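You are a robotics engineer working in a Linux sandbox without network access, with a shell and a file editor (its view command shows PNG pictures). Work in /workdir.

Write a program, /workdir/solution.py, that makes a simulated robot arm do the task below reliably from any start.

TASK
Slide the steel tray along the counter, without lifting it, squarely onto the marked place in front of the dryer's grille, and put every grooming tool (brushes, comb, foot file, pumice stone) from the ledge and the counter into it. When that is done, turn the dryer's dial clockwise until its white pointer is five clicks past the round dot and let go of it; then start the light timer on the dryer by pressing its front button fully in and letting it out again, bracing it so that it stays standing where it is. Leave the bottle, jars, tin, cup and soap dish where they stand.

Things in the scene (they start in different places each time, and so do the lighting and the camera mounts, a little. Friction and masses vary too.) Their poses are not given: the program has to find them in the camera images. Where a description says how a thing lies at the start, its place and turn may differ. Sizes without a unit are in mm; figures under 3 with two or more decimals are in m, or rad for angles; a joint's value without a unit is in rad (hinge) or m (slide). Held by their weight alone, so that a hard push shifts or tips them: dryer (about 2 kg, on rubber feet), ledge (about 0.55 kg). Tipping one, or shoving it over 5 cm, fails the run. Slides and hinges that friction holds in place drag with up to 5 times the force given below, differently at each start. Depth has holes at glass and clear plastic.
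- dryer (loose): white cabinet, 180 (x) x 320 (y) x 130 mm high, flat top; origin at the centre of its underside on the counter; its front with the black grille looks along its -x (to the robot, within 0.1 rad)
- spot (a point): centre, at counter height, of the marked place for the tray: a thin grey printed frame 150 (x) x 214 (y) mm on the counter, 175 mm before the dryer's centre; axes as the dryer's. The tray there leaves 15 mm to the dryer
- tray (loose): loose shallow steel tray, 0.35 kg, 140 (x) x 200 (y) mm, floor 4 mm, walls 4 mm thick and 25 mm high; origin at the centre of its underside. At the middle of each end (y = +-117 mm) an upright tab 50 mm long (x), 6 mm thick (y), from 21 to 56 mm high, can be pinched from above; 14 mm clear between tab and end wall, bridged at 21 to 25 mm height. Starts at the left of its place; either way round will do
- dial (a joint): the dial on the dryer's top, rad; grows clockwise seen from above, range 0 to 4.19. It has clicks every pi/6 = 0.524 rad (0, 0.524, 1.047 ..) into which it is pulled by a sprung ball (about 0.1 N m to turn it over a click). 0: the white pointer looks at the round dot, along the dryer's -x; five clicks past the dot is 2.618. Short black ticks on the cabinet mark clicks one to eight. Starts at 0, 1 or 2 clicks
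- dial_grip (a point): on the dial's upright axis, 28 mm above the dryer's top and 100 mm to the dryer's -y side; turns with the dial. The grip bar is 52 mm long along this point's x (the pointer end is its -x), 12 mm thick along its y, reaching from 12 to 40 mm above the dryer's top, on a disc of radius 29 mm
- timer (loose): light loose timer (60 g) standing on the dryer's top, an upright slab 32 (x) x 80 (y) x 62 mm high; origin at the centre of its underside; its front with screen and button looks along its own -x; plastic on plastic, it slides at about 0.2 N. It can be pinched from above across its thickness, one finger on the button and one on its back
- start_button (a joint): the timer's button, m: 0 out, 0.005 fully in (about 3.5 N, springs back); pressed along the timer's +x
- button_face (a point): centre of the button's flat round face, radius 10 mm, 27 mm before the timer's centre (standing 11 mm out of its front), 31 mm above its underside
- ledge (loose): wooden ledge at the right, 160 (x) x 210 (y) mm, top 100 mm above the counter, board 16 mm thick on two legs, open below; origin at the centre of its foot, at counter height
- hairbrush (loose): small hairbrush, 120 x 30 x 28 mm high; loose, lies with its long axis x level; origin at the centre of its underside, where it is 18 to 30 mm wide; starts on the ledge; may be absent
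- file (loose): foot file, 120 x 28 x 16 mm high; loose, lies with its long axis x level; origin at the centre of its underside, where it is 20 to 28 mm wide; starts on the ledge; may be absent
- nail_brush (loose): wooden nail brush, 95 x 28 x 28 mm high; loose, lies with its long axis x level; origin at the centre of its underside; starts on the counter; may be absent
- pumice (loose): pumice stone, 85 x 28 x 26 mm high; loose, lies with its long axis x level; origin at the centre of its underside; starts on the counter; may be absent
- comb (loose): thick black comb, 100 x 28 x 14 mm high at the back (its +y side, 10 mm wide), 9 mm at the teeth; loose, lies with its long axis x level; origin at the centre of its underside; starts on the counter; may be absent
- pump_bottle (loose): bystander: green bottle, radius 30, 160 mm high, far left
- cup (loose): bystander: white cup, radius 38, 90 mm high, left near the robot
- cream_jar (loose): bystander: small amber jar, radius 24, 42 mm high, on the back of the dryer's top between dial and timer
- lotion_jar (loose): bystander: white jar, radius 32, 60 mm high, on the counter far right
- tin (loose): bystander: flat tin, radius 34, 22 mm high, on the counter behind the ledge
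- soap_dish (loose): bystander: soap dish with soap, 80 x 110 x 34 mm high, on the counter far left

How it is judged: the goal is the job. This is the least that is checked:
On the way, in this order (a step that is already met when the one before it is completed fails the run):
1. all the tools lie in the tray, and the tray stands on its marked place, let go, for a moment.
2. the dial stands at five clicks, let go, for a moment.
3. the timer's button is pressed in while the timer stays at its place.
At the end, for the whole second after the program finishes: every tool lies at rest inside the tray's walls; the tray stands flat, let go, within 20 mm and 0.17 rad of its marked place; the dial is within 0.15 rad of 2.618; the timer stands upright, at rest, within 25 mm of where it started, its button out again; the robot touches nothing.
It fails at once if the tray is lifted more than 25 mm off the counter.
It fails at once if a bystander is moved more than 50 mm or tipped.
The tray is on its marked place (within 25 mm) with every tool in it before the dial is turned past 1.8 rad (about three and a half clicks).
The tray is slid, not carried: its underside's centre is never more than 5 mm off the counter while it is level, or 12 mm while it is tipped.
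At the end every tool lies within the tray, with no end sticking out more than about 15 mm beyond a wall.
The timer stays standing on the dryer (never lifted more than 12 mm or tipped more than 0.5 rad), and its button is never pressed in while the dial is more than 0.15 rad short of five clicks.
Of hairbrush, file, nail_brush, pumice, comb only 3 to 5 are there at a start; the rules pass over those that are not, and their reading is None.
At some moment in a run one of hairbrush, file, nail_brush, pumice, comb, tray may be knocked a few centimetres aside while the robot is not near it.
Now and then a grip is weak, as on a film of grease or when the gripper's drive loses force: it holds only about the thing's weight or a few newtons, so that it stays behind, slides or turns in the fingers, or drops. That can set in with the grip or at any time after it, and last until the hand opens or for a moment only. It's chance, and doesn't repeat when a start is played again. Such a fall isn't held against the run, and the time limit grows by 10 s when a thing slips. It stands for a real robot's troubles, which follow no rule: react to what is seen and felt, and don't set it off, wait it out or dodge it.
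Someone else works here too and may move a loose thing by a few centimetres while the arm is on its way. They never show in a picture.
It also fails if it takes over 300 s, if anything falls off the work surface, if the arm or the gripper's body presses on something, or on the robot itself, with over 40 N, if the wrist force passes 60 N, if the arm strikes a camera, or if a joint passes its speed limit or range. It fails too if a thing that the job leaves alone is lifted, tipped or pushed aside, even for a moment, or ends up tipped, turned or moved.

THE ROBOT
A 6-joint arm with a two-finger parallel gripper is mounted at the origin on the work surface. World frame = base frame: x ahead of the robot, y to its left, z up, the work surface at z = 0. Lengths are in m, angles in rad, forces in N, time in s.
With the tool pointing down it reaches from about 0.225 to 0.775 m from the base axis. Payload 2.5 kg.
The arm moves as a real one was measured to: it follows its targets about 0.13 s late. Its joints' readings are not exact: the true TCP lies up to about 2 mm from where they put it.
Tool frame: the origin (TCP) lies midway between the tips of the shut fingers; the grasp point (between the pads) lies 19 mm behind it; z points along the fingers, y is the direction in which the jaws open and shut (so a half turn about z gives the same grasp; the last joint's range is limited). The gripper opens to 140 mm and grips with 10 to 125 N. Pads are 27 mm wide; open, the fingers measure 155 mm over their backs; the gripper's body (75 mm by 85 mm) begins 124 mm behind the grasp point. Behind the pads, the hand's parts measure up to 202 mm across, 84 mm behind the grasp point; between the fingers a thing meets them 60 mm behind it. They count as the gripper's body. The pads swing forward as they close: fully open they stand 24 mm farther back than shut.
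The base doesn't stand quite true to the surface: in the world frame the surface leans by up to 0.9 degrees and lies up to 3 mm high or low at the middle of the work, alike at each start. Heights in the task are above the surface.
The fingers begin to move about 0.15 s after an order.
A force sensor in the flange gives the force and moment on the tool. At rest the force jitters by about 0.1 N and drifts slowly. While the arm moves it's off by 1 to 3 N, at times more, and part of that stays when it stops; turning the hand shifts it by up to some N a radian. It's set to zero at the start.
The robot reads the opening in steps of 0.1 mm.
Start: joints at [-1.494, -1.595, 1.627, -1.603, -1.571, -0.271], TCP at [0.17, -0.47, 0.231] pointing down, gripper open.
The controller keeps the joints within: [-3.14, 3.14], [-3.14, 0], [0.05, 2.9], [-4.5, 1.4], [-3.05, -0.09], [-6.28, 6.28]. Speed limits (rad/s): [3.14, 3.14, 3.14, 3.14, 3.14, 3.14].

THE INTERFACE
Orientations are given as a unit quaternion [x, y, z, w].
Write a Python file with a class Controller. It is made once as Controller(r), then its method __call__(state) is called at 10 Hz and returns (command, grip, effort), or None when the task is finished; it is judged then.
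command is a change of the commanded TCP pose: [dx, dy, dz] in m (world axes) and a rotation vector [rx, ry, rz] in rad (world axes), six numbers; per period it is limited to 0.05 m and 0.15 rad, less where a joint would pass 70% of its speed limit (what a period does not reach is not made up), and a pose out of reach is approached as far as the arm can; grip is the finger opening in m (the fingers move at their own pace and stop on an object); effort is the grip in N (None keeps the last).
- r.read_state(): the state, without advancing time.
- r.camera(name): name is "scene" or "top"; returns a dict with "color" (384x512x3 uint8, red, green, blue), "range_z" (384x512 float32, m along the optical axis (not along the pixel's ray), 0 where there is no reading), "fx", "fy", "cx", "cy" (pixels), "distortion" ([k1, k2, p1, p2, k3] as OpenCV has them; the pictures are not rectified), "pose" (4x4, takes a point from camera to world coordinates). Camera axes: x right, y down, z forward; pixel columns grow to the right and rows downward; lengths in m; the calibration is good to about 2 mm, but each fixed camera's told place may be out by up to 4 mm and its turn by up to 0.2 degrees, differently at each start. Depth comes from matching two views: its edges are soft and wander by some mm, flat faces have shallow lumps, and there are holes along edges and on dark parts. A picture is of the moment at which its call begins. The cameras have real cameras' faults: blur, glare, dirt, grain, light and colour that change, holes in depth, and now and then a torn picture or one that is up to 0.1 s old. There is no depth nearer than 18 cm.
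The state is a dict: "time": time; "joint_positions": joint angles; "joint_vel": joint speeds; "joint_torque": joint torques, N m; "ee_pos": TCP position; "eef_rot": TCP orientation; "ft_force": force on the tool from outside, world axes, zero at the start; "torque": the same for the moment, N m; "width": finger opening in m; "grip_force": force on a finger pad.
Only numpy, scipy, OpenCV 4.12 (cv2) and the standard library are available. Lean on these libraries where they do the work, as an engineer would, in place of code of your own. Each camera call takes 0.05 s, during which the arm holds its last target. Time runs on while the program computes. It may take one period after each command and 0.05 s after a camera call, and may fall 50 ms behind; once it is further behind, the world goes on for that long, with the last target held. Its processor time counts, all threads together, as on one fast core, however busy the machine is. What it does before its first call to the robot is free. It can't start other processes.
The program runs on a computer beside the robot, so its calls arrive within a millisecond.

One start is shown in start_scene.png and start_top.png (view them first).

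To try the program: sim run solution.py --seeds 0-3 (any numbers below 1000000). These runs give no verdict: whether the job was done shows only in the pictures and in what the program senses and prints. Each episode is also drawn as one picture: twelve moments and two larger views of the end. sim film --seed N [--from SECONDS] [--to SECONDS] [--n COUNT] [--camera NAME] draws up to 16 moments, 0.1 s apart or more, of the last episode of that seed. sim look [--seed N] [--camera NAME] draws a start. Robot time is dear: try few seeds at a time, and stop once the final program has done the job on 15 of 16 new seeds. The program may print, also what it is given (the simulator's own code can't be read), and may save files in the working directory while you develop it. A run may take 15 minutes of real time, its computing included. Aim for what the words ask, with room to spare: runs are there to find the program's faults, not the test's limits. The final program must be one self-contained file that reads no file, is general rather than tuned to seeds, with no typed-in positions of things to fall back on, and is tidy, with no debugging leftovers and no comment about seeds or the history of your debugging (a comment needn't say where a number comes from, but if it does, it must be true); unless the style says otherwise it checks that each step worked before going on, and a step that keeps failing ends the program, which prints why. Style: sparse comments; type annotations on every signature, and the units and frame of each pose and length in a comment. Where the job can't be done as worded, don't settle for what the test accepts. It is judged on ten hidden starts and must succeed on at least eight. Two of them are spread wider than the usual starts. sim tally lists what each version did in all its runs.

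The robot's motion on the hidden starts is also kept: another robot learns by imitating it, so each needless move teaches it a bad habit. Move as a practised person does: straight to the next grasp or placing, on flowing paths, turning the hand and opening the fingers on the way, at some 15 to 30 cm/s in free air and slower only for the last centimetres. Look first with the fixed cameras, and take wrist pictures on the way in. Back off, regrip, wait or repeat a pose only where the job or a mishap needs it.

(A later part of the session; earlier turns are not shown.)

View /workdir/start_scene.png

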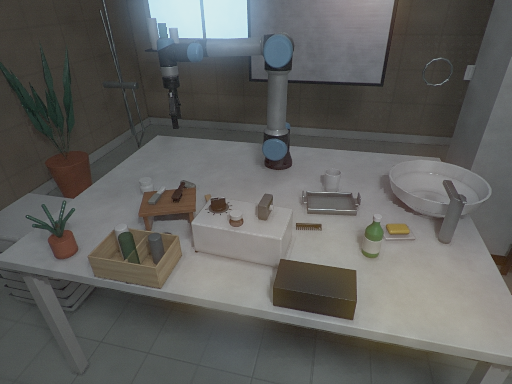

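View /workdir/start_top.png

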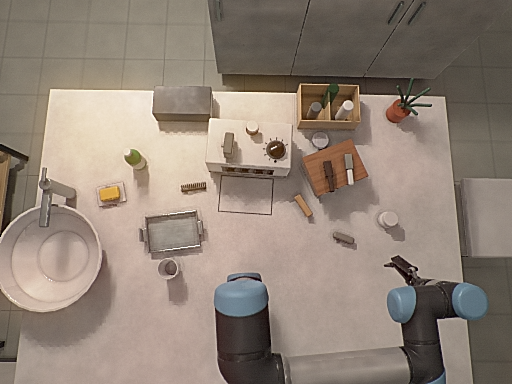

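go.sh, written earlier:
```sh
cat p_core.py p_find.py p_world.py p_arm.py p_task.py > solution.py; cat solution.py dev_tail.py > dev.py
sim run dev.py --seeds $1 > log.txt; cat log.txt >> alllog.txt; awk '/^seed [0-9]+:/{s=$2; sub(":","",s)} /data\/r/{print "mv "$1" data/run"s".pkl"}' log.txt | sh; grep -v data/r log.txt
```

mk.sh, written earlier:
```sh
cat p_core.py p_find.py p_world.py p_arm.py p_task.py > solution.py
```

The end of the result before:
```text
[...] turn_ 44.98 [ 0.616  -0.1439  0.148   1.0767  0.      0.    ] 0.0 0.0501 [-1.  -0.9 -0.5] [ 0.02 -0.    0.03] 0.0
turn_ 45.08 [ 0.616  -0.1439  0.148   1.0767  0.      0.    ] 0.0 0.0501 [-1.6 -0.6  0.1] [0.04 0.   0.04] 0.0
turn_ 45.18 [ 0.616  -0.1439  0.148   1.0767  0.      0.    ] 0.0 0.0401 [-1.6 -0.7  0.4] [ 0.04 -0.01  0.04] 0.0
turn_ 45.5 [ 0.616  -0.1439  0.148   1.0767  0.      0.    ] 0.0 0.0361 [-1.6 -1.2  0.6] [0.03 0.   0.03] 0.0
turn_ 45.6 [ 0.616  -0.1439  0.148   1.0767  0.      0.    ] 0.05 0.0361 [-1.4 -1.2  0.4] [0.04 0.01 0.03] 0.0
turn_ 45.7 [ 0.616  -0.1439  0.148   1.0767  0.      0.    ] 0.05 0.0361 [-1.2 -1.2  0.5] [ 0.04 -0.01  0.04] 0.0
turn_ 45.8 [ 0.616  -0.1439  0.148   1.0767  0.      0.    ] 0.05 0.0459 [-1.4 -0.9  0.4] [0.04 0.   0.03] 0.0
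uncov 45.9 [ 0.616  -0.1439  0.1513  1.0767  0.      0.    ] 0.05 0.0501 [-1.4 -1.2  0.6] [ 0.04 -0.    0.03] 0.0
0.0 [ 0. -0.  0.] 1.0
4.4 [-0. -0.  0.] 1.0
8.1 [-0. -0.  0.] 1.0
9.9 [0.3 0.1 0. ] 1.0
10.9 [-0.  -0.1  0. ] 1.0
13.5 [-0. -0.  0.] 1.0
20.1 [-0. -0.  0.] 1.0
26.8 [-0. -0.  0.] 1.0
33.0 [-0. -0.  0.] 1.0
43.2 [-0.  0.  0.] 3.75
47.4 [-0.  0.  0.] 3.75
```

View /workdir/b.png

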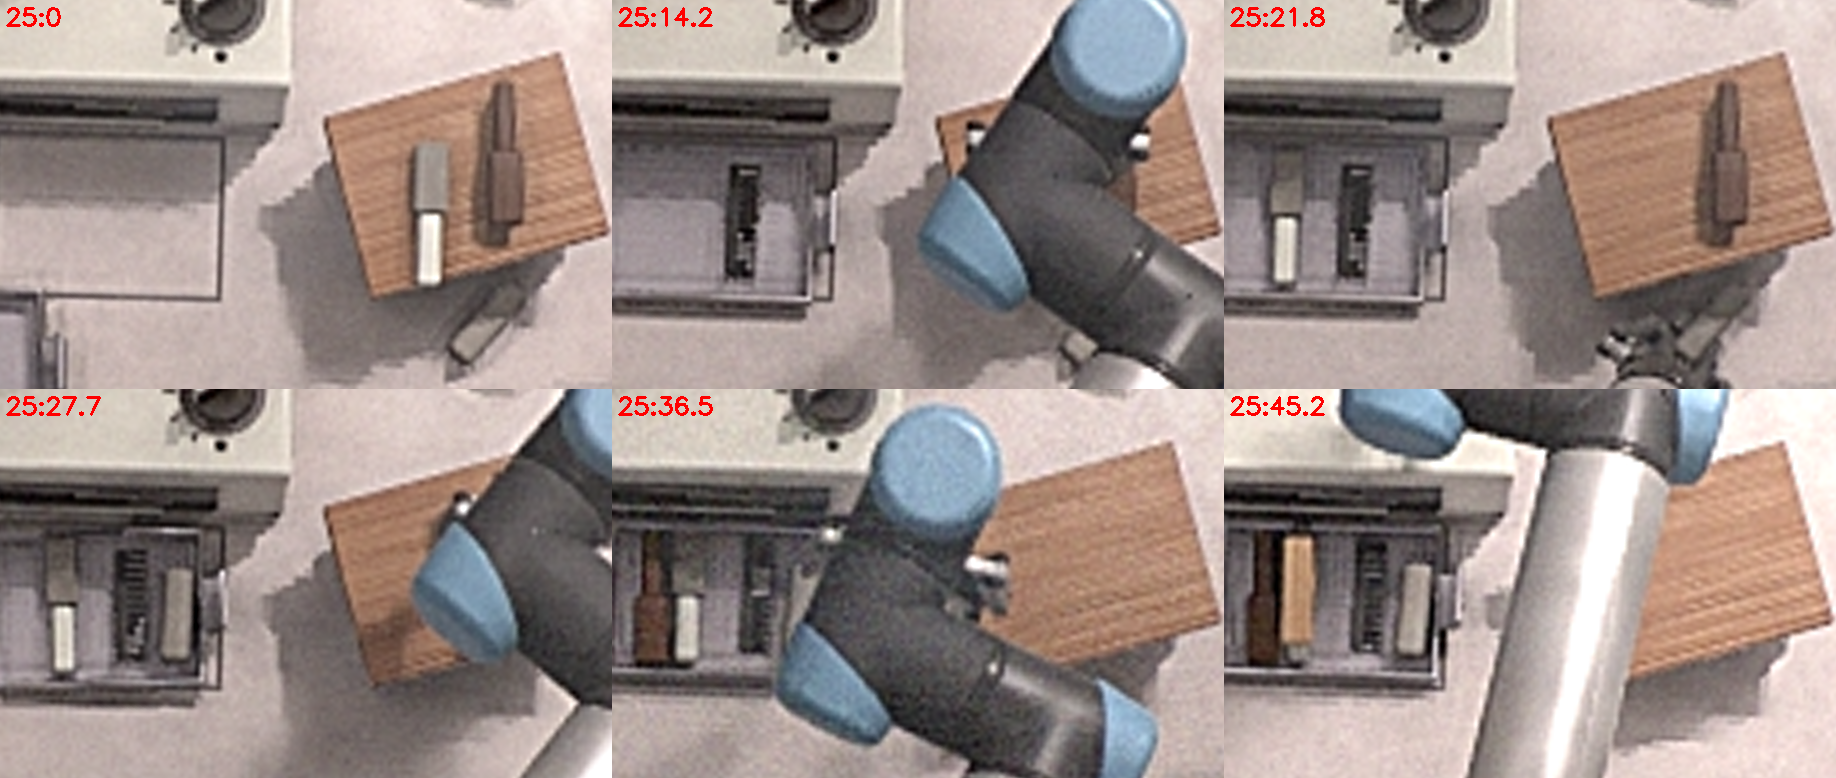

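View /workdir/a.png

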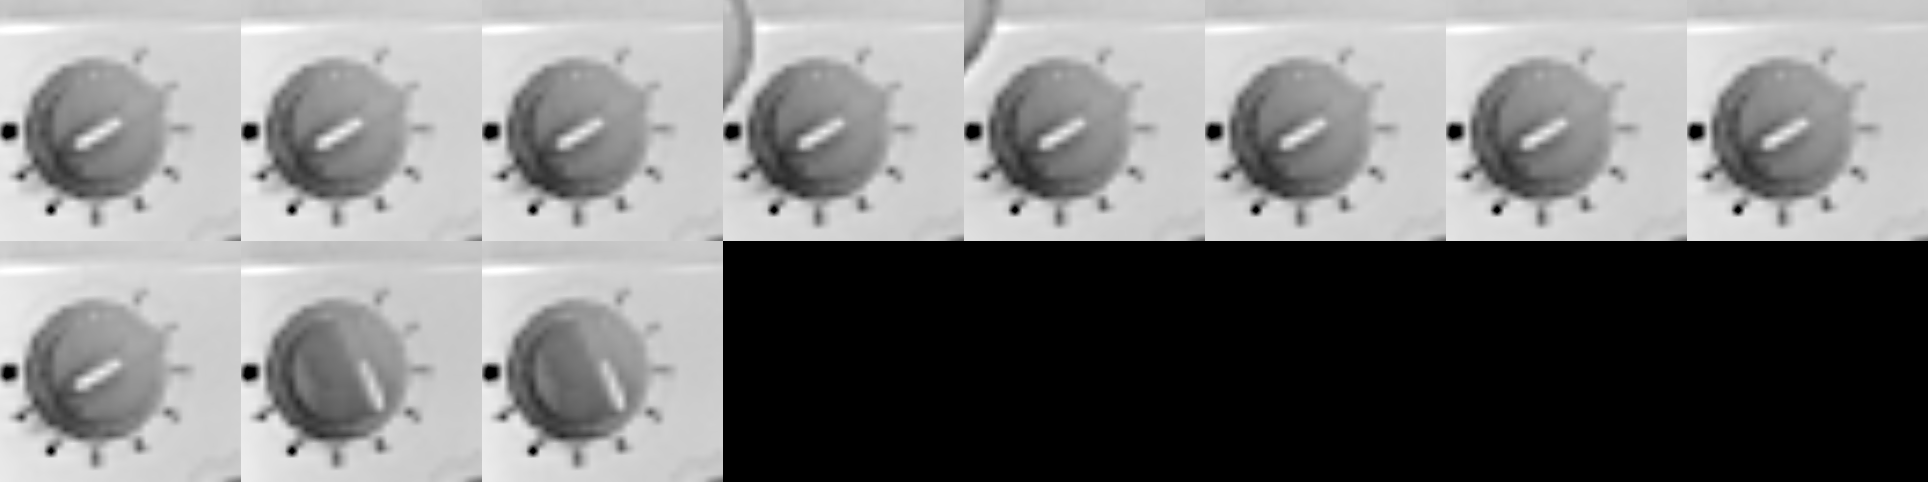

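```bash
cd /workdir && sh mk.sh; wc -l p_*.py solution.py; cat p_core.py p_find.py
```

```bash
cd /workdir && cat p_world.py
```

```bash
cd /workdir && cat p_arm.py
```

```bash
cd /workdir && cat p_task.py; cat go.sh dev_tail.py; sim tally
```

```text
   279 p_arm.py
   172 p_core.py
   446 p_find.py
   518 p_task.py
   284 p_world.py
  1699 solution.py
  3398 total
"""Tidy a grooming counter: slide the tray home, fill it, set the dryer's dial and start its timer.

Lengths are in m, angles in rad, forces in N, times in s. Unless a comment says otherwise, poses
are in the counter frame: the base frame leaned so that the counter is z = 0. A flat pose is
(x, y, yaw) in that frame.
"""
from __future__ import annotations

import itertools
from collections import Counter
from dataclasses import dataclass
from enum import Enum
from functools import partial
from operator import attrgetter
from typing import Any, Callable, Generator, Iterable, Iterator, Optional

import cv2
import numpy as np
from scipy import ndimage
from scipy.interpolate import CubicSpline
from scipy.spatial.transform import Rotation
from scipy.special import comb

cv2.setNumThreads(1)

Array = np.ndarray

# Counter frame in the base frame (rad, m), measured with the cameras and by touch.
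COUNTER_LEAN = Rotation.from_rotvec([-0.0106, -0.0064, 0.0])
COUNTER_ORIGIN = np.array([0.0, 0.0, -0.0026])
WORK_CENTRE = np.array([0.47, 0.0, 0.0])  # flat pose of the searched area
WORK_HALF = (0.33, 0.66)  # its half size, m

DRYER_HALF, DRYER_TOP = (0.09, 0.16), 0.13  # m, dryer frame
SPOT_HALF, SPOT_AHEAD = (0.073, 0.105), 0.175  # m, dryer frame; to the middle of the printed line
LEDGE_HALF, LEDGE_TOP = (0.08, 0.105), 0.10  # m, ledge frame
TRAY_HALF, TRAY_WALL, TRAY_RIM = (0.07, 0.10), 0.004, 0.025  # m, tray frame; floor as thick as wall
TAB_Y, TAB_HALF, TAB_TOP = 0.117, (0.025, 0.003), 0.056  # m, tray frame
TIMER_HALF, TIMER_TOP = (0.016, 0.04), 0.062  # m, timer frame
BAR_HALF, BAR_TOP, DISC_TOP = (0.026, 0.006), 0.04, 0.012  # m, dial frame, above the dryer's top
CLICK = np.pi / 6


class Failure(Exception):
    """The job cannot go on."""


def wrap(angle: float, period: float = 2 * np.pi) -> float:
    return (angle + period / 2) % period - period / 2


def turn(yaw: float) -> Array:
    return np.array([[np.cos(yaw), -np.sin(yaw)], [np.sin(yaw), np.cos(yaw)]])


def compose(pose: Array, local: Iterable[float]) -> Array:
    """Flat pose `local`, given in the frame of flat pose `pose`, in the counter frame."""
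    x, y, yaw = local
    return np.append(pose[:2] + turn(pose[2]) @ (x, y), pose[2] + yaw)


def relative(pose: Array, other: Array) -> Array:
    """Flat pose `other` in the frame of flat pose `pose`."""
    return np.append((other[:2] - pose[:2]) @ turn(pose[2]), wrap(other[2] - pose[2]))


def box_distance(points: Array, pose: Array, half: Iterable[float]) -> Array:
    """Signed level distance (m) of points from a rectangle with a flat pose and half size (m)."""
    x, y, cos, sin = points[..., 0] - pose[0], points[..., 1] - pose[1], np.cos(pose[2]), np.sin(pose[2])
    half_x, half_y = half
    over_x, over_y = np.abs(x * cos + y * sin) - half_x, np.abs(y * cos - x * sin) - half_y
    outside = np.sqrt(np.maximum(over_x, 0) ** 2 + np.maximum(over_y, 0) ** 2)
    return outside + np.minimum(np.maximum(over_x, over_y), 0)


# ---------------------------------------------------------------- pictures

def mean_depth(frames: list[dict]) -> Array:
    """Mean reading along the optical axis, m; 0 where there is none."""
    depths = np.stack([frame["range_z"] for frame in frames])
    return depths.sum(axis=0) / np.maximum((depths > 0).sum(axis=0), 1).astype(np.float32)


class Camera:
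    """A fixed camera, its tilt and depth scale corrected so that it sees the counter at z = 0."""

    def __init__(self, frames: list[dict]) -> None:
        first = frames[0]
        self.matrix = np.array([[first["fx"], 0, first["cx"]], [0, first["fy"], first["cy"]], [0, 0, 1]])
        self.distortion = np.asarray(first["distortion"], float)
        self.rot = COUNTER_LEAN.inv().as_matrix() @ first["pose"][:3, :3]  # camera to counter frame
        self.pos = COUNTER_LEAN.inv().apply(first["pose"][:3, 3] - COUNTER_ORIGIN)  # m, counter frame
        depth = mean_depth(frames)
        pixels = np.indices(depth.shape, np.float32)[::-1].reshape(2, -1).T.reshape(-1, 1, 2)
        rays = cv2.undistortPoints(np.ascontiguousarray(pixels), self.matrix, self.distortion)
        rays = np.dstack([rays.reshape(*depth.shape, 2), np.ones(depth.shape, np.float32)])
        points = (rays[::3, ::3] * depth[::3, ::3, None]).reshape(-1, 3) @ self.rot.T + self.pos
        points = points[(box_distance(points, WORK_CENTRE, WORK_HALF) < 0.03) & (np.abs(points[:, 2]) < 0.03)]
        design = np.c_[points[:, :2] - self.pos[:2], np.ones(len(points))]
        flat = np.ones(len(points), bool)
        for _ in range(5):
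            plane = np.linalg.lstsq(design[flat], points[flat, 2], rcond=None)[0]
            misfit = points[:, 2] - design @ plane
            flat = np.abs(misfit) < 2.5 * misfit[flat].std()
        self.rot = Rotation.from_rotvec([-plane[1], plane[0], 0]).as_matrix() @ self.rot
        scale = self.pos[2] / (self.pos[2] - plane[2])
        self.rays = (rays @ self.rot.T * scale).astype(np.float32)  # counter frame, per m of reading

    def project(self, points: Array) -> tuple[Array, Array]:
        """Pixels of points (m, counter frame), and pixels per m at their distance."""
        local = (np.reshape(points, (-1, 3)) - self.pos) @ self.rot
        pixels = cv2.projectPoints(local, np.zeros(3), np.zeros(3), self.matrix, self.distortion)[0]
        return pixels[:, 0], self.matrix[0, 0] / local[:, 2]

    def onto(self, points: Array, z: float) -> Array:
        """Where points (m, counter frame) appear on the level plane at height z (m)."""
        offsets = points - self.pos
        return self.pos[:2] + offsets[..., :2] * ((z - self.pos[2]) / offsets[..., 2:])


LIGHT, WARM, HEIGHT, SEEN = range(4)


class View:
    """Log brightness, log red over blue, height (m) and a mask of what the arm leaves in sight."""

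    def __init__(self, camera: Camera, frames: list[dict], arm: list[tuple[Array, Array, float]]) -> None:
        self.camera = camera
        colours = np.stack([frame["color"] for frame in frames])
        if len(frames) >= 3:
            # Leave out the odd picture, which may be torn.
            coarse = colours[:, ::4, ::4, 1].astype(np.float32)
            coarse /= coarse.mean(axis=(1, 2), keepdims=True)
            worst = np.abs(coarse - np.median(coarse, axis=0)).mean(axis=2).max(axis=1).argmax()
            colours = np.delete(colours, worst, axis=0)
        red, green, blue = cv2.split(colours.mean(axis=0, dtype=np.float32) + 12)
        depth = mean_depth(frames)
        valid = (depth > 0).astype(np.float32)
        height = (np.float32(camera.pos[2]) + camera.rays[..., 2] * depth) * valid
        nearby = cv2.blur(valid, (5, 5))
        height = np.where(depth > 0, height, cv2.blur(height, (5, 5)) / np.maximum(nearby, 0.01))
        # Glare can punch large holes in a single picture's depth.
        seen = ((nearby > 0.01) | (len(frames) > 1)).astype(np.uint8)
        for start, end, radius in arm:
            pixels, scales = camera.project(np.array([start, end]))
            ends = [tuple(pixel) for pixel in pixels.round().astype(int).tolist()]
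            cv2.line(seen, *ends, 0, int(2 * radius * scales.max()) + 2)
        self.image = cv2.merge([cv2.log((red + green + blue) / 3), cv2.log(red / blue), height,
                                seen.astype(np.float32)])

    def patch(self, pose: Array, z: float, half: Iterable[float], step: float) -> Array:
        """The picture laid on the plane at height z (m), centred on a flat pose.

        Columns run along the pose's x and rows along its y, `step` (m) apart, out to `half` (m).
        """
        count = np.round(np.asarray(half) / step).astype(int)
        axes = turn(pose[2]) * step
        corner = np.append(pose[:2] - axes @ count, z) - self.camera.pos
        to_camera = self.camera.rot.T @ np.c_[np.vstack([axes, [0, 0]]), corner]
        maps = cv2.initUndistortRectifyMap(self.camera.matrix, self.camera.distortion, np.linalg.inv(to_camera),
                                           np.eye(3), tuple((2 * count + 1).tolist()), cv2.CV_32FC1)
        return cv2.remap(self.image, *maps, cv2.INTER_LINEAR)

    def in_sight(self, pose: Array, half: Iterable[float], z: float) -> float:
        """The share of a level rectangle (flat pose; half size and height in m) that the arm does not hide."""
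        return float(self.patch(pose, z, half, 0.005)[..., SEEN].mean())


def lattice(half: Iterable[float], step: float) -> Array:
    """The (x, y) of each cell of a patch, m, in the patch's frame."""
    nx, ny = np.round(np.asarray(half) / step).astype(int)
    return np.dstack(np.meshgrid(np.arange(-nx, nx + 1), np.arange(-ny, ny + 1))) * step


# ---------------------------------------------------------------- finding things

@dataclass(frozen=True)
class Block:
    """An upright box in a thing's own frame, m, and how its top looks beside the bare counter."""
    centre: tuple[float, float]
    half: tuple[float, float]
    top: float
    light: float = 0.0
    warm: float = 0.0
    corner: float = 0.0  # radius of its upright edges, m

    def distance(self, points: Array) -> Array:
        return box_distance(points, np.append(self.centre, 0.0), np.subtract(self.half, self.corner)) - self.corner


@dataclass(frozen=True)
class Kind:
    name: str
    blocks: tuple[Block, ...]
    relief: float  # how high the soft depth shows it, m
    ridge: float  # the least rise over its surroundings that proves it by depth alone, m
    on_ledge: bool = False
    grip_x: float = 0.0  # where to hold it, m along its own x

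    @property
    def height(self) -> float:
        return max(block.top for block in self.blocks)

    @property
    def half(self) -> tuple[float, float]:
        return sum(block.half[0] for block in self.blocks), max(block.half[1] for block in self.blocks)


# In the order of their places in the tray: low tools lie between tall ones, to leave room for the fingers.
KINDS = (
    Kind("pumice", (Block((0, 0), (0.0425, 0.014), 0.026, -0.4, 0.05, 0.006),), 0.021, 0.0155),
    Kind("comb", (Block((0, 0), (0.05, 0.014), 0.014, -1.2, 0.04),), 0.007, 0.006),
    Kind("hairbrush", (Block((0.03, 0), (0.03, 0.015), 0.028, -0.85, 0.32),
                       Block((-0.03, 0), (0.03, 0.009), 0.028, -0.85, 0.32)), 0.023, 0.012, True, 0.012),
    Kind("file", (Block((0.03, 0), (0.03, 0.014), 0.016, -0.3, 0.01),
                  Block((-0.03, 0), (0.03, 0.010), 0.016, 0.15, -0.04)), 0.012, 0.006, True, 0.008),
    Kind("nail_brush", (Block((0, 0), (0.0475, 0.014), 0.028, -0.22, 0.38),), 0.023, 0.016),
)


def soft(x: Array, width: float) -> Array:
    """A step from 0 to 1 about x = 0, `width` wide."""
    return np.clip(0.5 + x / width, 0, 1).astype(np.float32)


def share(weights: Array) -> Array:
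    return (weights / max(weights.sum(), 1e-6)).astype(np.float32)


def vertex(before: float, peak: float, after: float) -> float:
    bend = before - 2 * peak + after
    return 0.5 * (before - after) / bend if bend < 0 else 0.0


def sweep(evidence: Array, stencil: Callable[[Array], Array], radius: float, step: float,
          yaws: Iterable[float]) -> tuple[Array, float]:
    """Best flat pose, in the patch's frame, of a stencil (radius in m) over a patch of evidence."""
    cells = lattice((radius, radius), step)
    best, best_score = np.zeros(3), -np.inf
    for yaw in yaws:
        scores = cv2.matchTemplate(evidence, stencil(cells @ turn(yaw)), cv2.TM_CCORR)
        _, score, _, place = cv2.minMaxLoc(scores)
        if score > best_score:
            middle = (np.array(scores.shape[::-1]) - 1) / 2
            best, best_score = np.append((place - middle) * step, yaw), score
    return best, best_score


FINE = 0.002  # cell size for refining, m
Mask = Callable[[Array], Array]  # tells which points (m, counter frame) are taken by other things


def cells_of(patch: Array, pose: Array, step: float) -> Array:
    """The (x, y) of each cell, m, of a patch centred on a flat pose, in the counter frame."""
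    return lattice(np.array(patch.shape[1::-1]) // 2 * step, step) @ turn(pose[2]).T + pose[:2]


def refine(view: View, guess: Array, z: float, evidence: Callable[[Array], Array], stencil: Array,
           reach: float, swing: float, masked: Optional[Mask] = None) -> tuple[Array, float]:
    """Best flat pose for a stencil on the plane z (m), within `reach` (m) and `swing` of the guess."""
    half = (np.array(stencil.shape[1::-1]) // 2) * FINE + reach
    yaws = np.linspace(-swing, swing, 7 if swing else 1)
    free = True if masked is None else ~masked(cells_of(view.patch(guess, z, half, FINE), guess, FINE))
    found = []
    for yaw in yaws:
        pose = compose(guess, (0, 0, yaw))
        patch = view.patch(pose, z, half, FINE)
        patch[..., SEEN] *= free
        scores = cv2.matchTemplate(evidence(patch), stencil, cv2.TM_CCORR)
        _, score, _, (col, row) = cv2.minMaxLoc(scores)
        cell = np.array([col, row]) - (np.array(scores.shape[::-1]) - 1) / 2
        if 0 < col < scores.shape[1] - 1 and 0 < row < scores.shape[0] - 1:
            cell += vertex(*scores[row, col - 1:col + 2]), vertex(*scores[row - 1:row + 2, col])
        found.append((score, compose(pose, (*cell * FINE, 0))))
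    best = int(np.argmax([score for score, _ in found]))
    score, pose = found[best]
    if 0 < best < len(yaws) - 1:
        pose[2] += vertex(*(score for score, _ in found[best - 1:best + 2])) * (yaws[1] - yaws[0])
    return pose, score


def edges(patch: Array) -> Array:
    """Strength of the edges that cross the patch's x and of those that cross its y."""
    colour = np.ascontiguousarray(patch[..., :2])
    seen = cv2.erode(np.ascontiguousarray(patch[..., SEEN]), np.ones((3, 3)))
    strengths = []
    for dx, dy, along in ((1, 0, (1, 5)), (0, 1, (5, 1))):
        slope = cv2.blur(cv2.Sobel(colour, cv2.CV_32F, dx, dy, ksize=1), along)
        strength = np.log1p(np.hypot(slope[..., 0], 1.5 * slope[..., 1]) / 0.06)
        strengths.append(strength * seen + 0.4 * (1 - seen))
    return cv2.merge(strengths)


def outline(cells: Array, blocks: Iterable[Block], blur: float = 0.0015) -> Array:
    """Stencil for `edges` along the outline of blocks; `blur` is the line's half width, m."""
    distance = np.min([block.distance(cells) for block in blocks], axis=0)
    slope_y, slope_x = np.abs(np.gradient(distance))
    line = np.exp(-0.5 * (distance / blur) ** 2)
    return share(np.dstack([line * (slope_x > slope_y), line * (slope_y > slope_x)]))


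def find_top(view: View, half: tuple[float, float], z: float, yaws: Iterable[float]) -> Optional[Array]:
    """Rough flat pose of a level rectangle with this half size (m) at height z (m)."""
    step, radius = 0.008, float(np.hypot(*half)) + 0.02
    patch = view.patch(WORK_CENTRE, z, np.add(WORK_HALF, radius), step)
    level = (np.abs(patch[..., HEIGHT] - z - 0.005) < 0.018).astype(np.float32)
< truncated lines 314-348 >
...loat,
              least_score: float) -> Optional[Array]:
    """Flat pose of the tray, within `reach` (m, along the guess's axes) and `swing` of the guess.

    The guess itself is returned unless another pose fits clearly better.
    """
    step, radius, z = 0.004, 0.148, 0.018

    def by_dryer(cells: Array) -> Array:
        return box_distance(cells, dryer, DRYER_HALF) < 0.008

    def relief(patch: Array, cell: float) -> Array:
        """Votes, 0 where hidden, for standing as high as a tab and as high as the rim."""
        height = cv2.GaussianBlur(patch[..., HEIGHT], (0, 0), 0.002 / cell)
        clear = cv2.erode((height < 0.06).astype(np.float32), np.ones((2 * round(0.008 / cell) + 1,) * 2))
        clear *= patch[..., SEEN]
        return cv2.merge([(soft(height - 0.022, 0.022) - 0.5) * clear, (soft(height - 0.007, 0.012) - 0.5) * clear])

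    def stencil(pose: Array, cells: Array) -> Array:
        walls = box_distance(cells, np.zeros(3), TRAY_HALF) + TRAY_WALL / 2
        shift = (view.camera.onto(np.append(pose[:2], 0.045), z) - pose[:2]) @ turn(pose[2])
        tabs = TABS[1].distance(np.abs(cells - shift))
        outside = soft(0.006 - np.abs(walls - 0.016), 0.004) * (tabs > 0.018)
        by_tabs = soft(0.005 - np.abs(tabs - 0.018), 0.004) * (walls > -0.002)
        return cv2.merge([share(soft(0.003 - tabs, 0.004)) - share(by_tabs),
                          share(soft(0.004 - np.abs(walls), 0.004)) - share(outside)])

    def evidence(patch: Array) -> Array:
        return np.dstack([edges(patch), relief(patch, FINE)])

    coarse = view.patch(guess, z, np.add(reach, radius), step)
    coarse[..., SEEN] *= ~by_dryer(cells_of(coarse, guess, step))
    yaws = np.linspace(-swing, swing, 2 * int(swing / 0.1) + 3)
    votes = relief(coarse, step)
    pose, score = sweep(votes, partial(stencil, guess), radius, step, yaws)
    if score < least_score:
        return None
    cols, rows = np.round(np.divide(reach, step)).astype(int) - 1
    if score < sweep(votes[rows:-rows, cols:-cols], partial(stencil, guess), radius, step, [0.0])[1] + 0.15:
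        return guess
    pose = compose(guess, pose)
    cells = lattice(np.add(TRAY_HALF, (0.022, 0.042)), FINE)
    walls = Block((0, 0), tuple(np.subtract(TRAY_HALF, TRAY_WALL / 2)), TRAY_RIM)
    fine = np.dstack([2.5 * outline(cells, [walls], 0.003), stencil(pose, cells)])
    return refine(view, pose, z, evidence, fine, 0.008, 0.09, by_dryer)[0]


def counter_look(view: View) -> Array:
    """Brightness and warmth that the bare counter has, or would have, at each pixel."""
    small = view.image[::8, ::8]
    bare = ((np.abs(small[..., HEIGHT]) < 0.006) & (small[..., SEEN] > 0.5)).astype(np.float32)
    for _ in range(2):
        look = cv2.GaussianBlur(small[..., :2] * bare[..., None], (0, 0), 2.5, borderType=cv2.BORDER_REPLICATE)
        look /= np.maximum(cv2.GaussianBlur(bare, (0, 0), 2.5, borderType=cv2.BORDER_REPLICATE), 1e-9)[..., None]
        bare = bare * (0.05 + soft(small[..., LIGHT] - look[..., LIGHT] + 0.08, 0.1))
    return cv2.resize(look, view.image.shape[1::-1])


@dataclass(eq=False)
class Tool:
    kind: Kind
    pose: Array  # flat pose
    floor: float  # height of what it lies on, m
    score: float = 0.0  # how well it matched the picture; 0 if it never did
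    slot: float = 0.0  # its place in the tray, m along the tray's y
    lost: bool = False
    seen: bool = True  # whether it has been seen since it was let go

    def distance(self, points: Array) -> Array:
        return box_distance(points, self.pose, self.kind.half)

    def in_sight(self, view: View) -> bool:
        return view.in_sight(self.pose, self.kind.half, self.floor + self.kind.height) > 0.85

    def apart_from(self, other: Tool) -> bool:
        x, y, yaw = relative(self.pose, other.pose)
        return bool(np.hypot(x, y) > 0.006 or abs(wrap(yaw, np.pi)) > 0.12)


def tool_evidence(kind: Kind, floor: float, patch: Array) -> Array:
    """Per cell: whether it stands above `floor` (m), and whether it looks like each block of the tool."""
    height = patch[..., HEIGHT] - floor
    hidden = cv2.dilate(((height > 0.05) | (patch[..., SEEN] < 0.5)).astype(np.float32), np.ones((3, 3)))
    raised = soft(height - 0.5 * kind.relief, max(0.6 * kind.relief, 0.008))
    fitting = soft(height + 0.012, 0.008) * soft(kind.relief + 0.014 - height, 0.012)
    layers = [raised]
    for block in kind.blocks:
        light = (patch[..., LIGHT] - block.light) / (0.25 + 0.2 * abs(block.light))
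        warm = (patch[..., WARM] - block.warm) / (0.1 + 0.25 * abs(block.warm) + 0.18 * block.light ** 2)
        layers.append(np.exp(-0.5 * (light ** 2 + warm ** 2)) * fitting * (0.4 + 0.6 * raised))
    return cv2.merge([layer * (1 - hidden) + 0.3 * hidden for layer in layers])


def tool_stencil(kind: Kind, cells: Array) -> Array:
    distances = [block.distance(cells) for block in kind.blocks]
    nearest = np.min(distances, axis=0)
    around = share(soft(0.005 - np.abs(nearest - 0.012), 0.004))
    weight = min(kind.relief / 0.03, 0.5)
    looks = [(share(soft(-distance - 0.001, 0.004)) - 0.7 * around) * (1 - weight) / len(distances)
             for distance in distances]
    return np.dstack([weight * (share(soft(-nearest - 0.002, 0.004)) - around), *looks])


def fit_tool(view: View, kind: Kind, guess: Array, floor: float, masked: Mask) -> Tool:
    """A tool lying at height `floor` (m) within a centimetre of a guessed flat pose."""
    def evidence(patch: Array) -> Array:
        return np.dstack([edges(patch), tool_evidence(kind, floor, cv2.GaussianBlur(patch, (0, 0), 1))])

    cells = lattice(np.add(kind.half, 0.018), FINE)
    stencil = np.dstack([0.25 * outline(cells, kind.blocks), 0.6 * tool_stencil(kind, cells)])
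    pose, score = refine(view, guess, floor + kind.height, evidence, stencil, 0.008, 0.15, masked)
    return Tool(kind, pose, floor, score)


def find_tool(view: View, kind: Kind, area: Array, reach: tuple[float, float], floor: float, masked: Mask) -> Tool:
    """The likeliest place of a tool lying at height `floor` (m), within `reach` (m) of flat pose `area`."""
    step, radius = 0.004, kind.half[0] + 0.018
    patch = cv2.GaussianBlur(view.patch(area, floor + kind.height, np.add(reach, radius), step), (0, 0), 0.5)
    patch[..., SEEN] *= ~masked(cells_of(patch, area, step))
    yaws = np.arange(0, np.pi * len(kind.blocks), np.pi / 16)
    pose, _ = sweep(tool_evidence(kind, floor, patch), partial(tool_stencil, kind), radius, step, yaws)
    return fit_tool(view, kind, compose(area, pose), floor, masked)


def find_veiled_tool(view: View, kind: Kind, area: Array, reach: tuple[float, float], floor: float,
                     masked: Mask) -> Optional[Tool]:
    """A tool whose colours dirt or glare has washed out, by its ridge in the depth; arguments as in find_tool."""
    step, radius, z = 0.004, kind.half[0] + 0.018, floor + kind.height
    patch = view.patch(area, z, np.add(reach, radius), step)
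    height = patch[..., HEIGHT] - floor
    smooth = cv2.GaussianBlur(height, (0, 0), 1)
    free = ~masked(cells_of(patch, area, step)) & (patch[..., SEEN] > 0.5)
    free = cv2.erode((free & (smooth > -0.012) & (smooth < kind.relief + 0.011)).astype(np.float32), np.ones((7, 7)))
    base = cv2.GaussianBlur(height * free, (0, 0), 12) / np.maximum(cv2.GaussianBlur(free, (0, 0), 12), 0.001)

    def stencil(cells: Array) -> Array:
        distance = np.min([block.distance(cells) for block in kind.blocks], axis=0)
        return share(soft(-distance - 0.003, 0.008)) - share(soft(0.006 - np.abs(distance - 0.012), 0.004))

    def evidence(patch: Array) -> Array:
        return np.dstack([edges(patch), patch[..., HEIGHT] * 100])

    pose, ridge = sweep((height - base) * free, stencil, radius, step, np.arange(0, np.pi * len(kind.blocks), np.pi / 16))
    half = np.add(kind.half, 0.018)
    cells = lattice(half, FINE)
    pose = refine(view, compose(area, pose), z, evidence, np.dstack([outline(cells, kind.blocks), stencil(cells)]), 0.008, 0.25)[0]
    # What is left of a black tool's darkness helps to tell its low ridge from a lump in the depth.
    darkness = -(view.patch(pose, z, half, FINE)[..., LIGHT] * stencil(cells)).sum() * (kind.blocks[0].light < -1)
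    return Tool(kind, pose, floor) if ridge + 0.01 * np.clip(darkness, 0, 0.15) > kind.ridge else None


def find_dial(view: View, guess: Array) -> Array:
    """Flat pose of the dial's axis, with the yaw of the guess, from its dark skirt, dot and ticks."""
    def evidence(patch: Array) -> Array:
        return np.dstack([dark_marks(patch), edges(patch), -patch[..., LIGHT] * patch[..., SEEN]])

    cells = lattice((0.052, 0.052), FINE)
    marks = [np.linalg.norm(cells - turn(-click * CLICK) @ (-0.045, 0), axis=-1) for click in range(9)]
    skirt = Block((0, 0), (0.036, 0.036), 0, corner=0.036)
    rim = skirt.distance(cells)
    stencil = np.dstack([2 * share(soft(0.002 - np.min(marks, axis=0), 0.003)), 0.3 * outline(cells, [skirt]),
                         share(soft(0.004 - np.abs(rim + 0.004), FINE)) - share(soft(0.002 - np.abs(rim - 0.003), FINE))])
    return refine(view, guess, DRYER_TOP, evidence, stencil, 0.04, 0)[0]


def read_dial(view: View, dial: Array) -> float:
    """Clockwise angle of the white pointer from the dot."""
    step = 0.001
    light = view.patch(dial, DRYER_TOP + BAR_TOP, (0.03, 0.03), step)[..., LIGHT]
    cells = lattice((0.03, 0.03), step)
    angles = np.arange(-2, 34) * CLICK / 4
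    scores = []
    for angle in angles:
        along, across = np.moveaxis(cells @ turn(np.pi - angle), -1, 0)
        span = (along > 0.006) & (along < 0.022)
        flanks = [light[span & (np.abs(across - side) < 0.0012)].mean() for side in (-0.005, 0.005)]
        scores.append(light[span & (np.abs(across) < 0.0015)].mean() - max(flanks))
    return float(angles[np.argmax(scores)])


def find_timer(view: View, area: Array, reach: tuple[float, float]) -> Optional[Array]:
    """Flat pose of the timer, front or back, within `reach` (m) of flat pose `area`."""
    step, radius, z = 0.004, 0.06, DRYER_TOP + TIMER_TOP
    patch = view.patch(area, z, np.add(reach, radius), step)
    tall = soft(patch[..., HEIGHT] - z + 0.012, 0.016) * soft(z + 0.02 - patch[..., HEIGHT], 0.01) * patch[..., SEEN]
    slab = Block((0, 0), TIMER_HALF, TIMER_TOP, corner=0.003)

    def footprint(cells: Array) -> Array:
        distance = slab.distance(cells)
        return share(soft(-distance, step)) - share(soft(0.005 - np.abs(distance - 0.011), step))

    def evidence(patch: Array) -> Array:
        return np.dstack([edges(patch), -patch[..., LIGHT] * patch[..., SEEN]])

    pose, score = sweep(tall, footprint, radius, step, np.arange(0, np.pi, np.pi / 24))
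    if score < 0.35:
        return None
    pose = compose(area, pose)
    foot = (view.camera.onto(np.append(pose[:2], DRYER_TOP), z) - pose[:2]) @ turn(pose[2])
    body = [Block(tuple(foot * part), TIMER_HALF, 0, corner=0.003) for part in np.linspace(0, 1, 8)]
    cells = lattice(np.add(TIMER_HALF, 0.036), FINE)
    rim = np.min([block.distance(cells) for block in body], axis=0)
    contrast = share(soft(0.002 - np.abs(rim + 0.003), FINE)) - share(soft(0.002 - np.abs(rim - 0.003), FINE))
    stencil = np.dstack([outline(cells, body) + outline(cells, [slab]), 3 * contrast])
    return refine(view, pose, z, evidence, stencil, 0.008, 0.24)[0]


def face_timer(view: View, timer: Array) -> Array:
    """The timer's flat pose with its -x on the side where a button stands out of the plain slab."""
    step, half, z = 0.001, (0.05, 0.04), DRYER_TOP + TIMER_TOP
    light = cv2.GaussianBlur(view.patch(timer, z, half, step)[..., LIGHT], (0, 0), 1)
    shift = (view.camera.onto(np.append(timer[:2], DRYER_TOP + 0.035), z) - timer[:2]) @ turn(timer[2])
    across = lattice(half, step)[0, :, 0]
    middle = light.shape[0] // 2 + int(round(shift[1] / step))
    before, after = (light[middle + row - 3:middle + row + 4].mean(axis=0) for row in (-18, 18))
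    centre = light[middle - 10:middle + 11]
    bump = np.maximum(centre - np.maximum(before, after), np.minimum(before, after) - centre).clip(0)
    scores = [np.mean(bump[:, (side * across > 0.018) & (side * across < max(0.029 + side * shift[0], 0.023))] ** 2)
              for side in (-1, 1)]
    return timer if scores[0] > scores[1] else timer + (0, 0, np.pi)


JAR = Block((0, 0), (0.024, 0.024), 0.042, corner=0.024)


def find_jar(view: View, dryer: Array, others: Iterable[Array]) -> Optional[Array]:
    """Flat pose of the cream jar on the dryer, away from the flat poses of the other things there."""
    step, radius, z = 0.004, 0.04, DRYER_TOP + JAR.top
    patch = view.patch(dryer, z, np.add(DRYER_HALF, radius), step)
    level = soft(0.014 - np.abs(patch[..., HEIGHT] - z), 0.01) * soft(patch[..., LIGHT] + 0.3, 0.2)
    for other in others:
        level *= np.linalg.norm(cells_of(patch, dryer, step) - other[:2], axis=-1) > 0.04

    def lid(cells: Array) -> Array:
        return share(soft(-JAR.distance(cells), step))

    pose, score = sweep(level, lid, radius, step, [0.0])
    if score < 0.3:
        return None
    stencil = outline(lattice((0.03, 0.03), FINE), [JAR])
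    return refine(view, compose(dryer, pose), z, edges, stencil, 0.006, 0)[0]


SOAP, DISH = Block((0, 0), (0.024, 0.038), 0.034), Block((0, 0), (0.04, 0.055), 0.016)


def find_soap_dish(view: View) -> Optional[Array]:
    """Flat pose of the soap dish, by its yellow soap."""
    step, radius = 0.005, 0.06
    patch = view.patch(WORK_CENTRE, SOAP.top, np.add(WORK_HALF, radius), step)
    soap = soft(patch[..., WARM] - 0.2, 0.2) * soft(0.016 - np.abs(patch[..., HEIGHT] - 0.03), 0.008)

    def stencil(cells: Array) -> Array:
        distance = SOAP.distance(cells)
        return share(soft(-distance, step)) - 0.5 * share(soft(0.004 - np.abs(distance - 0.008), step))

    pose, score = sweep(soap, stencil, radius, step, np.arange(0, np.pi, np.pi / 16))
    if score < 0.55:
        return None
    return fit_top(view, compose(WORK_CENTRE, pose), DISH.half, 0.01, 0.006)


CAP_RISE, CAP_RADIUS = 0.38, 0.039  # the wrist's blue cap: m behind the TCP of an upright hand, and m


def sight_cap(view: View, cap: Array) -> Optional[Array]:
    """How far (m, level) the wrist's cap is seen from the point (m) where the joints put it."""
    half = (0.06, 0.06)
    blue = -view.patch(np.append(cap[:2], 0), cap[2], half, FINE)[..., WARM]
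    cells = lattice(half, FINE)
    level = np.median(blue[np.linalg.norm(cells, axis=-1) < 0.025])
    mask = cv2.morphologyEx(ndimage.binary_fill_holes(blue > 0.55 * level).astype(np.uint8), cv2.MORPH_OPEN,
                            cv2.getStructuringElement(cv2.MORPH_ELLIPSE, (15, 15))) > 0
    area = mask.sum() * FINE ** 2 / (np.pi * CAP_RADIUS ** 2)
    if level < 0.12 or not 0.8 < area < 1.35:
        return None
    offset = cells[mask].mean(axis=0)
    return offset if np.linalg.norm(offset) < 0.012 else None
```

```text


# ---------------------------------------------------------------- what is where

def rim_points(pose: Array, half: Iterable[float], z: float) -> Array:
    """Points (m) along the edge of a level rectangle with a flat pose and half size (m) at height z (m)."""
    corners = np.array([(1, 1), (1, -1), (-1, -1), (-1, 1), (1, 1)]) * half
    edge = np.vstack([np.linspace(a, b, int(np.linalg.norm(b - a) / 0.005) + 2) for a, b in zip(corners, corners[1:])])
    return np.c_[edge @ turn(pose[2]).T + pose[:2], np.full(len(edge), z)]


def top_points(pose: Array, half: Iterable[float], z: float) -> Array:
    """Points (m) on the edge and the face of such a rectangle."""
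    face = lattice(half, 0.014).reshape(-1, 2)
    face = face[(np.abs(face) < half).all(axis=1)]
    return np.vstack([rim_points(pose, half, z), np.c_[face @ turn(pose[2]).T + pose[:2], np.full(len(face), z)]])


def best_first(search: Callable[[Kind], Optional[Tool]], kinds: Iterable[Kind]) -> Iterator[Tool]:
    """Yield the best match first, then search again for any kind that had claimed the same thing."""
    matches = list(map(search, kinds))
    while matches := sorted(filter(None, matches), key=attrgetter("score")):
        best = matches.pop()
        yield best
        matches = [search(other.kind) if best.distance(other.pose) < 0.02 else other for other in matches]


HEAP = 0.02  # about how high a tool lies that has landed on others or on the tray's wall, m
TOOL_REACH = (0.27, 0.56)  # how far from WORK_CENTRE tools are looked for at first, m


class World:
    """Flat poses of the things on the counter, first found in one view and then followed."""

    MAP_STEP = 0.004  # m

    def __init__(self, view: View) -> None:
        dryer = find_top(view, DRYER_HALF, DRYER_TOP, np.linspace(-0.3, 0.3, 11))
        ledge = find_top(view, LEDGE_HALF, LEDGE_TOP, np.linspace(-np.pi / 2, np.pi / 2, 32))
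        if dryer is None or ledge is None:
            raise Failure("the dryer or the ledge is not in sight")
        self.ledge = fit_top(view, ledge, LEDGE_HALF, LEDGE_TOP, 0.012)
        self.tray = find_tray(view, dryer, compose(dryer, (-0.22, 0.26, 0)), (0.16, 0.28), 0.6, 0.6)
        if self.tray is None:
            raise Failure("the tray is not in sight")
        self.spot = find_spot(view, dryer, self.tray)
        self.dryer = compose(self.spot, (SPOT_AHEAD, 0, 0))
        self.dial = find_dial(view, compose(self.dryer, (0, -0.1, 0)))
        self.dial_angle = round(read_dial(view, self.dial) / CLICK) * CLICK
        self.timer = find_timer(view, self.dryer, DRYER_HALF)
        if self.timer is None:
            raise Failure("the timer is not in sight")
        self.timer = face_timer(view, self.timer)
        self.jar = find_jar(view, self.dryer, (self.dial, self.timer))
        self.dish = find_soap_dish(view)
        self.bulky = self.find_bulky(view)
        self.strays = np.zeros((0, 3))  # points on unknown things in the tray, m, tray frame
        self.tools: list[Tool] = []
        self.find_tools(view)
        self.clutter = self.find_clutter(view)

    def find_bulky(self, view: View) -> Array:
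        """A map, about WORK_CENTRE, of the things on the counter that are too broad to be tools."""
        z = 0.02
        patch = view.patch(WORK_CENTRE, z, np.add(WORK_HALF, 0.1), self.MAP_STEP)
        cells = cells_of(patch, WORK_CENTRE, self.MAP_STEP)
        disc = cv2.getStructuringElement(cv2.MORPH_ELLIPSE, (15, 15))
        raised = (patch[..., HEIGHT] > 0.011) | ndimage.binary_fill_holes(patch[..., HEIGHT] > 0.03)
        broad = cv2.morphologyEx(raised.astype(np.uint8), cv2.MORPH_OPEN, disc)
        bulky = cv2.dilate(broad, np.ones((3, 3))) > 0
        on_ledge = view.camera.onto(np.dstack([cells, np.full(bulky.shape, z)]), LEDGE_TOP)
        bulky &= (box_distance(on_ledge, self.ledge, LEDGE_HALF) > 0.02) | (on_ledge[..., 0] > self.ledge[0])
        if self.dish is not None:
            bulky |= box_distance(cells, self.dish, DISH.half) < 0.008
        return bulky

    def find_tools(self, view: View) -> None:
        def where(kind: Kind) -> tuple[Array, tuple[float, float], float, Mask]:
            if kind.on_ledge:
                return self.ledge, LEDGE_HALF, LEDGE_TOP, self.mask(None, LEDGE_TOP)
            return WORK_CENTRE, TOOL_REACH, 0.0, self.mask(None, 0.0, TRAY_HALF)

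        def search(kind: Kind) -> Optional[Tool]:
            match = find_tool(view, kind, *where(kind))
            return match if match.score > 0.55 else None

        for match in best_first(search, KINDS):
            self.tools.append(match)
        for kind in sorted(set(KINDS) - {tool.kind for tool in self.tools}, key=attrgetter("relief"), reverse=True):
            self.tools += filter(None, [find_veiled_tool(view, kind, *where(kind))])
        if not self.tools:
            raise Failure("no tool is in sight")
        self.tools = [tool for kind in KINDS for tool in self.tools if tool.kind is kind]
        outermost = min(0.069, 0.026 * (len(self.tools) - 1), 0.05 + 0.004 * len(self.tools))
        for tool, slot in zip(self.tools, np.linspace(-outermost, outermost, len(self.tools))):
            tool.slot = slot

    def find_clutter(self, view: View) -> Array:
        """Points (m) on everything that stands on the counter and has no model of its own."""
        camera = view.camera
        height = cv2.medianBlur(np.ascontiguousarray(view.image[..., HEIGHT]), 3)
        points = camera.pos + camera.rays * ((height - camera.pos[2]) / camera.rays[..., 2])[..., None]
        points = points[(height > 0.014) & (height < 0.25) & (view.image[..., SEEN] > 0.5)]
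        points = points[(box_distance(points, WORK_CENTRE, WORK_HALF) < 0.1) & (np.hypot(*points[:, :2].T) > 0.2)]
        known = [(self.dryer, DRYER_HALF, 0.018), (self.tray, TRAY_HALF, 0.012), (self.tray, (0.025, 0.12), 0.014)]
        for pose, half, margin in known + [(tool.pose, tool.kind.half, 0.012) for tool in self.tools]:
            points = points[box_distance(points, pose, half) > margin]
        # Soft depth drapes the ledge down to the counter along the line of sight.
        for z in (0.0, LEDGE_TOP):
            seen_at = camera.onto(points, z) if z else points
            points = points[box_distance(seen_at, self.ledge, LEDGE_HALF) > 0.014]
        return points + (0, 0, 0.008)

    def mask(self, own: Optional[Tool], floor: float, tray_half: tuple[float, float] = (-1.0, -1.0)) -> Mask:
        """What to ignore in looking for a tool at height `floor` (m); `tray_half` (m) of the tray too."""
        def masked(cells: Array) -> Array:
            taken = np.zeros(cells.shape[:-1], bool)
            if floor < 0.05:
                index = np.round((cells - WORK_CENTRE[:2]) / self.MAP_STEP).astype(int) + np.array(self.bulky.shape[::-1]) // 2
                index = np.clip(index, 0, np.array(self.bulky.shape[::-1]) - 1)
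                taken |= self.bulky[index[..., 1], index[..., 0]]
                local = np.abs((cells - self.tray[:2]) @ turn(self.tray[2]))
                taken |= (local[..., 0] < 0.032) & (np.abs(local[..., 1] - TAB_Y) < 0.019)
                taken |= (local[..., 0] < tray_half[0] + 0.004) & (local[..., 1] < tray_half[1] + 0.004)
            for tool in self.tools:
                if tool is not own and not tool.lost and abs(tool.floor - floor) < 0.012:
                    taken |= tool.distance(cells) < 0.001
            return taken
        return masked

    def obstacles(self, *without: Any) -> Array:
        """Points (m) on all things but the given tools and the things named "tray", "dial" or "timer"."""
        parts = [self.clutter, top_points(self.dryer, DRYER_HALF, DRYER_TOP), rim_points(self.dryer, DRYER_HALF, 0.06),
                 top_points(self.ledge, LEDGE_HALF, LEDGE_TOP), rim_points(self.ledge, LEDGE_HALF, 0.084)]
        for side, z in itertools.product((-1, 1), (0.02, 0.05)):
            parts.append(rim_points(compose(self.ledge, (0, side * 0.095, 0)), (LEDGE_HALF[0], 0.009), z))
        if self.dish is not None:
            parts.append(top_points(self.dish, DISH.half, DISH.top))
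        if self.jar is not None:
            around = np.linspace(0, 2 * np.pi, 32)
            parts.append(np.append(self.jar[:2], DRYER_TOP + JAR.top)
                         + JAR.corner * np.c_[np.cos(around), np.sin(around), 0 * around])
        if "tray" not in without:
            parts += [rim_points(self.tray, np.subtract(TRAY_HALF, inset), TRAY_RIM) for inset in (0, TRAY_WALL)]
            parts += [rim_points(compose(self.tray, (*tab.centre, 0)), tab.half, tab.top) for tab in TABS]
            strays = np.c_[self.strays[:, :2] @ turn(self.tray[2]).T + self.tray[:2], self.strays[:, 2]]
            for tool in self.tools:
                strays = strays[(tool.distance(strays) > 0.012) | (tool not in without)]
            parts.append(strays)
        if "dial" not in without:
            parts.append(top_points(compose(self.dial, (0, 0, -self.dial_angle)), BAR_HALF, DRYER_TOP + BAR_TOP))
        if "timer" not in without:
            parts.append(top_points(self.timer, TIMER_HALF, DRYER_TOP + TIMER_TOP))
        for tool in self.tools:
            if tool not in without and not tool.lost:
                parts += [top_points(compose(tool.pose, (*block.centre, 0)), block.half, tool.floor + block.top)
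                          for block in tool.kind.blocks]
        return np.vstack(parts)

    def overhang(self, tool: Tool) -> float:
        """How far (m) the tool reaches beyond the outside of the tray's walls."""
        return float(box_distance(rim_points(tool.pose, tool.kind.half, 0), self.tray, TRAY_HALF).max())

    def stowed(self, tool: Tool) -> bool:
        return not tool.lost and tool.floor < 0.05 and self.overhang(tool) < 0.005

    def free_places(self) -> int:
        """How many more tools fit across the tray between those that lie in it."""
        edge = TRAY_HALF[1] - TRAY_WALL - 0.009
        spans = [(rim_points(relative(self.tray, tool.pose), tool.kind.half, 0)[:, 1]) for tool in filter(self.stowed, self.tools)]
        places, start = 0, -edge
        for low, high in sorted([(span.min(), span.max()) for span in spans] + [(edge, edge)]):
            places, start = places + int(max(low - start, 0) / 0.033), max(start, high)
        return places

    def tray_home(self, distance: float = 0.01, angle: float = 0.07) -> bool:
        """Whether the tray is within `distance` (m) and `angle` of its marked place."""
        off = relative(self.spot, self.tray)
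        return bool(np.hypot(*off[:2]) < distance and abs(off[2]) < angle)

    def shift_tray(self, pose: Array) -> None:
        """Put the tray at a flat pose, with what lies in it."""
        for tool in self.tools:
            if self.stowed(tool):
                tool.pose = compose(pose, relative(self.tray, tool.pose))
        self.tray = pose

    def follow_tray(self, view: View, reach: float = 0.06) -> None:
        """Update the tray, within `reach` (m) of where it was, if enough of it is in sight."""
        sight = view.in_sight(self.tray, (TRAY_HALF[0], TAB_Y), TRAY_RIM)
        if sight > 0.33:
            pose = find_tray(view, self.dryer, self.tray, (reach, reach), 0.2 + 3 * reach, 0.3 + 0.3 * sight)
            if pose is not None:
                self.shift_tray(pose)

    def follow_timer(self, view: View) -> None:
        if view.in_sight(self.timer, np.add(TIMER_HALF, 0.015), DRYER_TOP + TIMER_TOP) > 0.9:
            pose = find_timer(view, self.timer, (0.05, 0.05))
            if pose is not None:
                self.timer = np.append(pose[:2], self.timer[2] + wrap(pose[2] - self.timer[2], np.pi))

    def follow_tool(self, view: View, tool: Tool) -> None:
        """Update a tool that is in sight.

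        One that is neither at its place nor near it is lost, unless it was laid in the tray, where a
        poor match is common.
        """
        if tool.lost or not tool.in_sight(view):
            return
        stowed = self.stowed(tool)
        match = fitted = fit_tool(view, tool.kind, tool.pose, tool.floor, self.mask(tool, tool.floor))
        if match.score < 0.85 * max(tool.score, 0.6) or match.apart_from(tool):
            reach = (0.06, 0.06) if tool.seen else (0.1, 0.1)
            for floor in (tool.floor,) if tool.seen else (tool.floor, HEAP):
                other = find_tool(view, tool.kind, tool.pose, reach, floor, self.mask(tool, floor))
                if other.score > match.score + (0.12 if stowed else 0.05) and self.credible(view, other):
                    match = other
            if not match.in_sight(view):
                return
        if not match.apart_from(tool):
            sure = match.score > max(tool.score * tool.seen, 0.5)
            tool.lost = not stowed and match.score < min(0.55, 0.75 * tool.score)
        elif stowed:
            sure = match.score > tool.score * tool.seen - 0.03 and self.credible(view, match)
            sure |= match is not fitted
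        else:  # a weaker match at a new place may be another tool
            sure = match.score > max(0.55, 0.75 * tool.score) and not any(other.lost for other in self.tools)
            tool.lost = not sure and tool.score > 0
        if sure:
            self.adopt(view, tool, match)
        tool.seen = True

    def credible(self, view: View, match: Tool) -> bool:
        """Whether to believe a match at a new place; the tray mirrors things and misleads."""
        if box_distance(match.pose, self.tray, TRAY_HALF) > 0.01:
            return match.score > 0.52
        patch = view.patch(match.pose, TRAY_RIM, match.kind.half, FINE)
        beyond = box_distance(cells_of(patch, match.pose, FINE), self.tray, TRAY_HALF)
        on_wall = patch[np.abs(beyond + 0.002) < 0.006, HEIGHT]
        return match.score > 0.64 and (beyond.max() < -0.001 or np.percentile(on_wall, 75) > 0.022)

    def recover(self, view: View) -> None:
        """Search for the lost tools on every surface they can have come to lie on."""
        lost = {tool.kind: tool for tool in self.tools if tool.lost}
        surfaces = [(WORK_CENTRE, WORK_HALF, 0.0), (self.tray, TRAY_HALF, HEAP),
                    (self.ledge, LEDGE_HALF, LEDGE_TOP), (self.dryer, DRYER_HALF, DRYER_TOP)]

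        def search(kind: Kind) -> Optional[Tool]:
            matches = [find_tool(view, kind, *surface, self.mask(None, surface[2])) for surface in surfaces]
            matches = [match for match in matches if self.credible(view, match) and match.in_sight(view)]
            return max(matches, key=attrgetter("score"), default=None)

        for match in best_first(search, lost):
            self.adopt(view, lost[match.kind], match)
        for tool in lost.values():
            if tool.lost:
                floor = LEDGE_TOP if box_distance(tool.pose, self.ledge, LEDGE_HALF) < 0 and tool.floor > 0.05 else 0.0
                match = find_veiled_tool(view, tool.kind, tool.pose, (0.1, 0.1), floor, self.mask(None, floor, TRAY_HALF))
                if match is not None:
                    self.adopt(view, tool, match)

    def note_strays(self, view: View) -> None:
        """Keep whatever the depth shows in the tray that the known tools do not explain."""
        if view.in_sight(self.tray, TRAY_HALF, TRAY_RIM) > 0.8:
            half = np.subtract(TRAY_HALF, 0.012)
            patch = view.patch(self.tray, TRAY_RIM, half, self.MAP_STEP)
            height = cv2.GaussianBlur(patch[..., HEIGHT], (0, 0), 1)
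            cells = cells_of(patch, self.tray, self.MAP_STEP)
            stray = (height > 0.015) & (height < 0.07) & (cv2.erode(patch[..., SEEN], np.ones((5, 5))) > 0.5)
            for tool in self.tools:
                stray &= tool.lost | (tool.distance(cells) > 0.01) | (height > tool.floor + tool.kind.height + 0.006)
            stray = ndimage.binary_opening(stray, np.ones((3, 3)))
            self.strays = np.c_[lattice(half, self.MAP_STEP)[stray], height[stray] + 0.005]

    def adopt(self, view: View, tool: Tool, match: Tool) -> None:
        period = np.pi * len(tool.kind.blocks)
        tool.pose = np.append(match.pose[:2], tool.pose[2] + wrap(match.pose[2] - tool.pose[2], period))
        tool.floor, tool.score, tool.lost, tool.seen = match.floor, match.score, False, True
        if tool.floor < 0.05:
            tool.floor = TRAY_WALL if box_distance(tool.pose, self.tray, TRAY_HALF) < 0 else 0.0
            if box_distance(rim_points(tool.pose, tool.kind.half, 0), self.tray, TRAY_HALF).min() < 0:
                top = view.patch(tool.pose, tool.floor + tool.kind.height, (0.02, 0.006), FINE)[..., HEIGHT]
                propped = float(np.median(top)) - tool.kind.height
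                tool.floor = propped if propped > tool.floor + 0.006 else tool.floor
```

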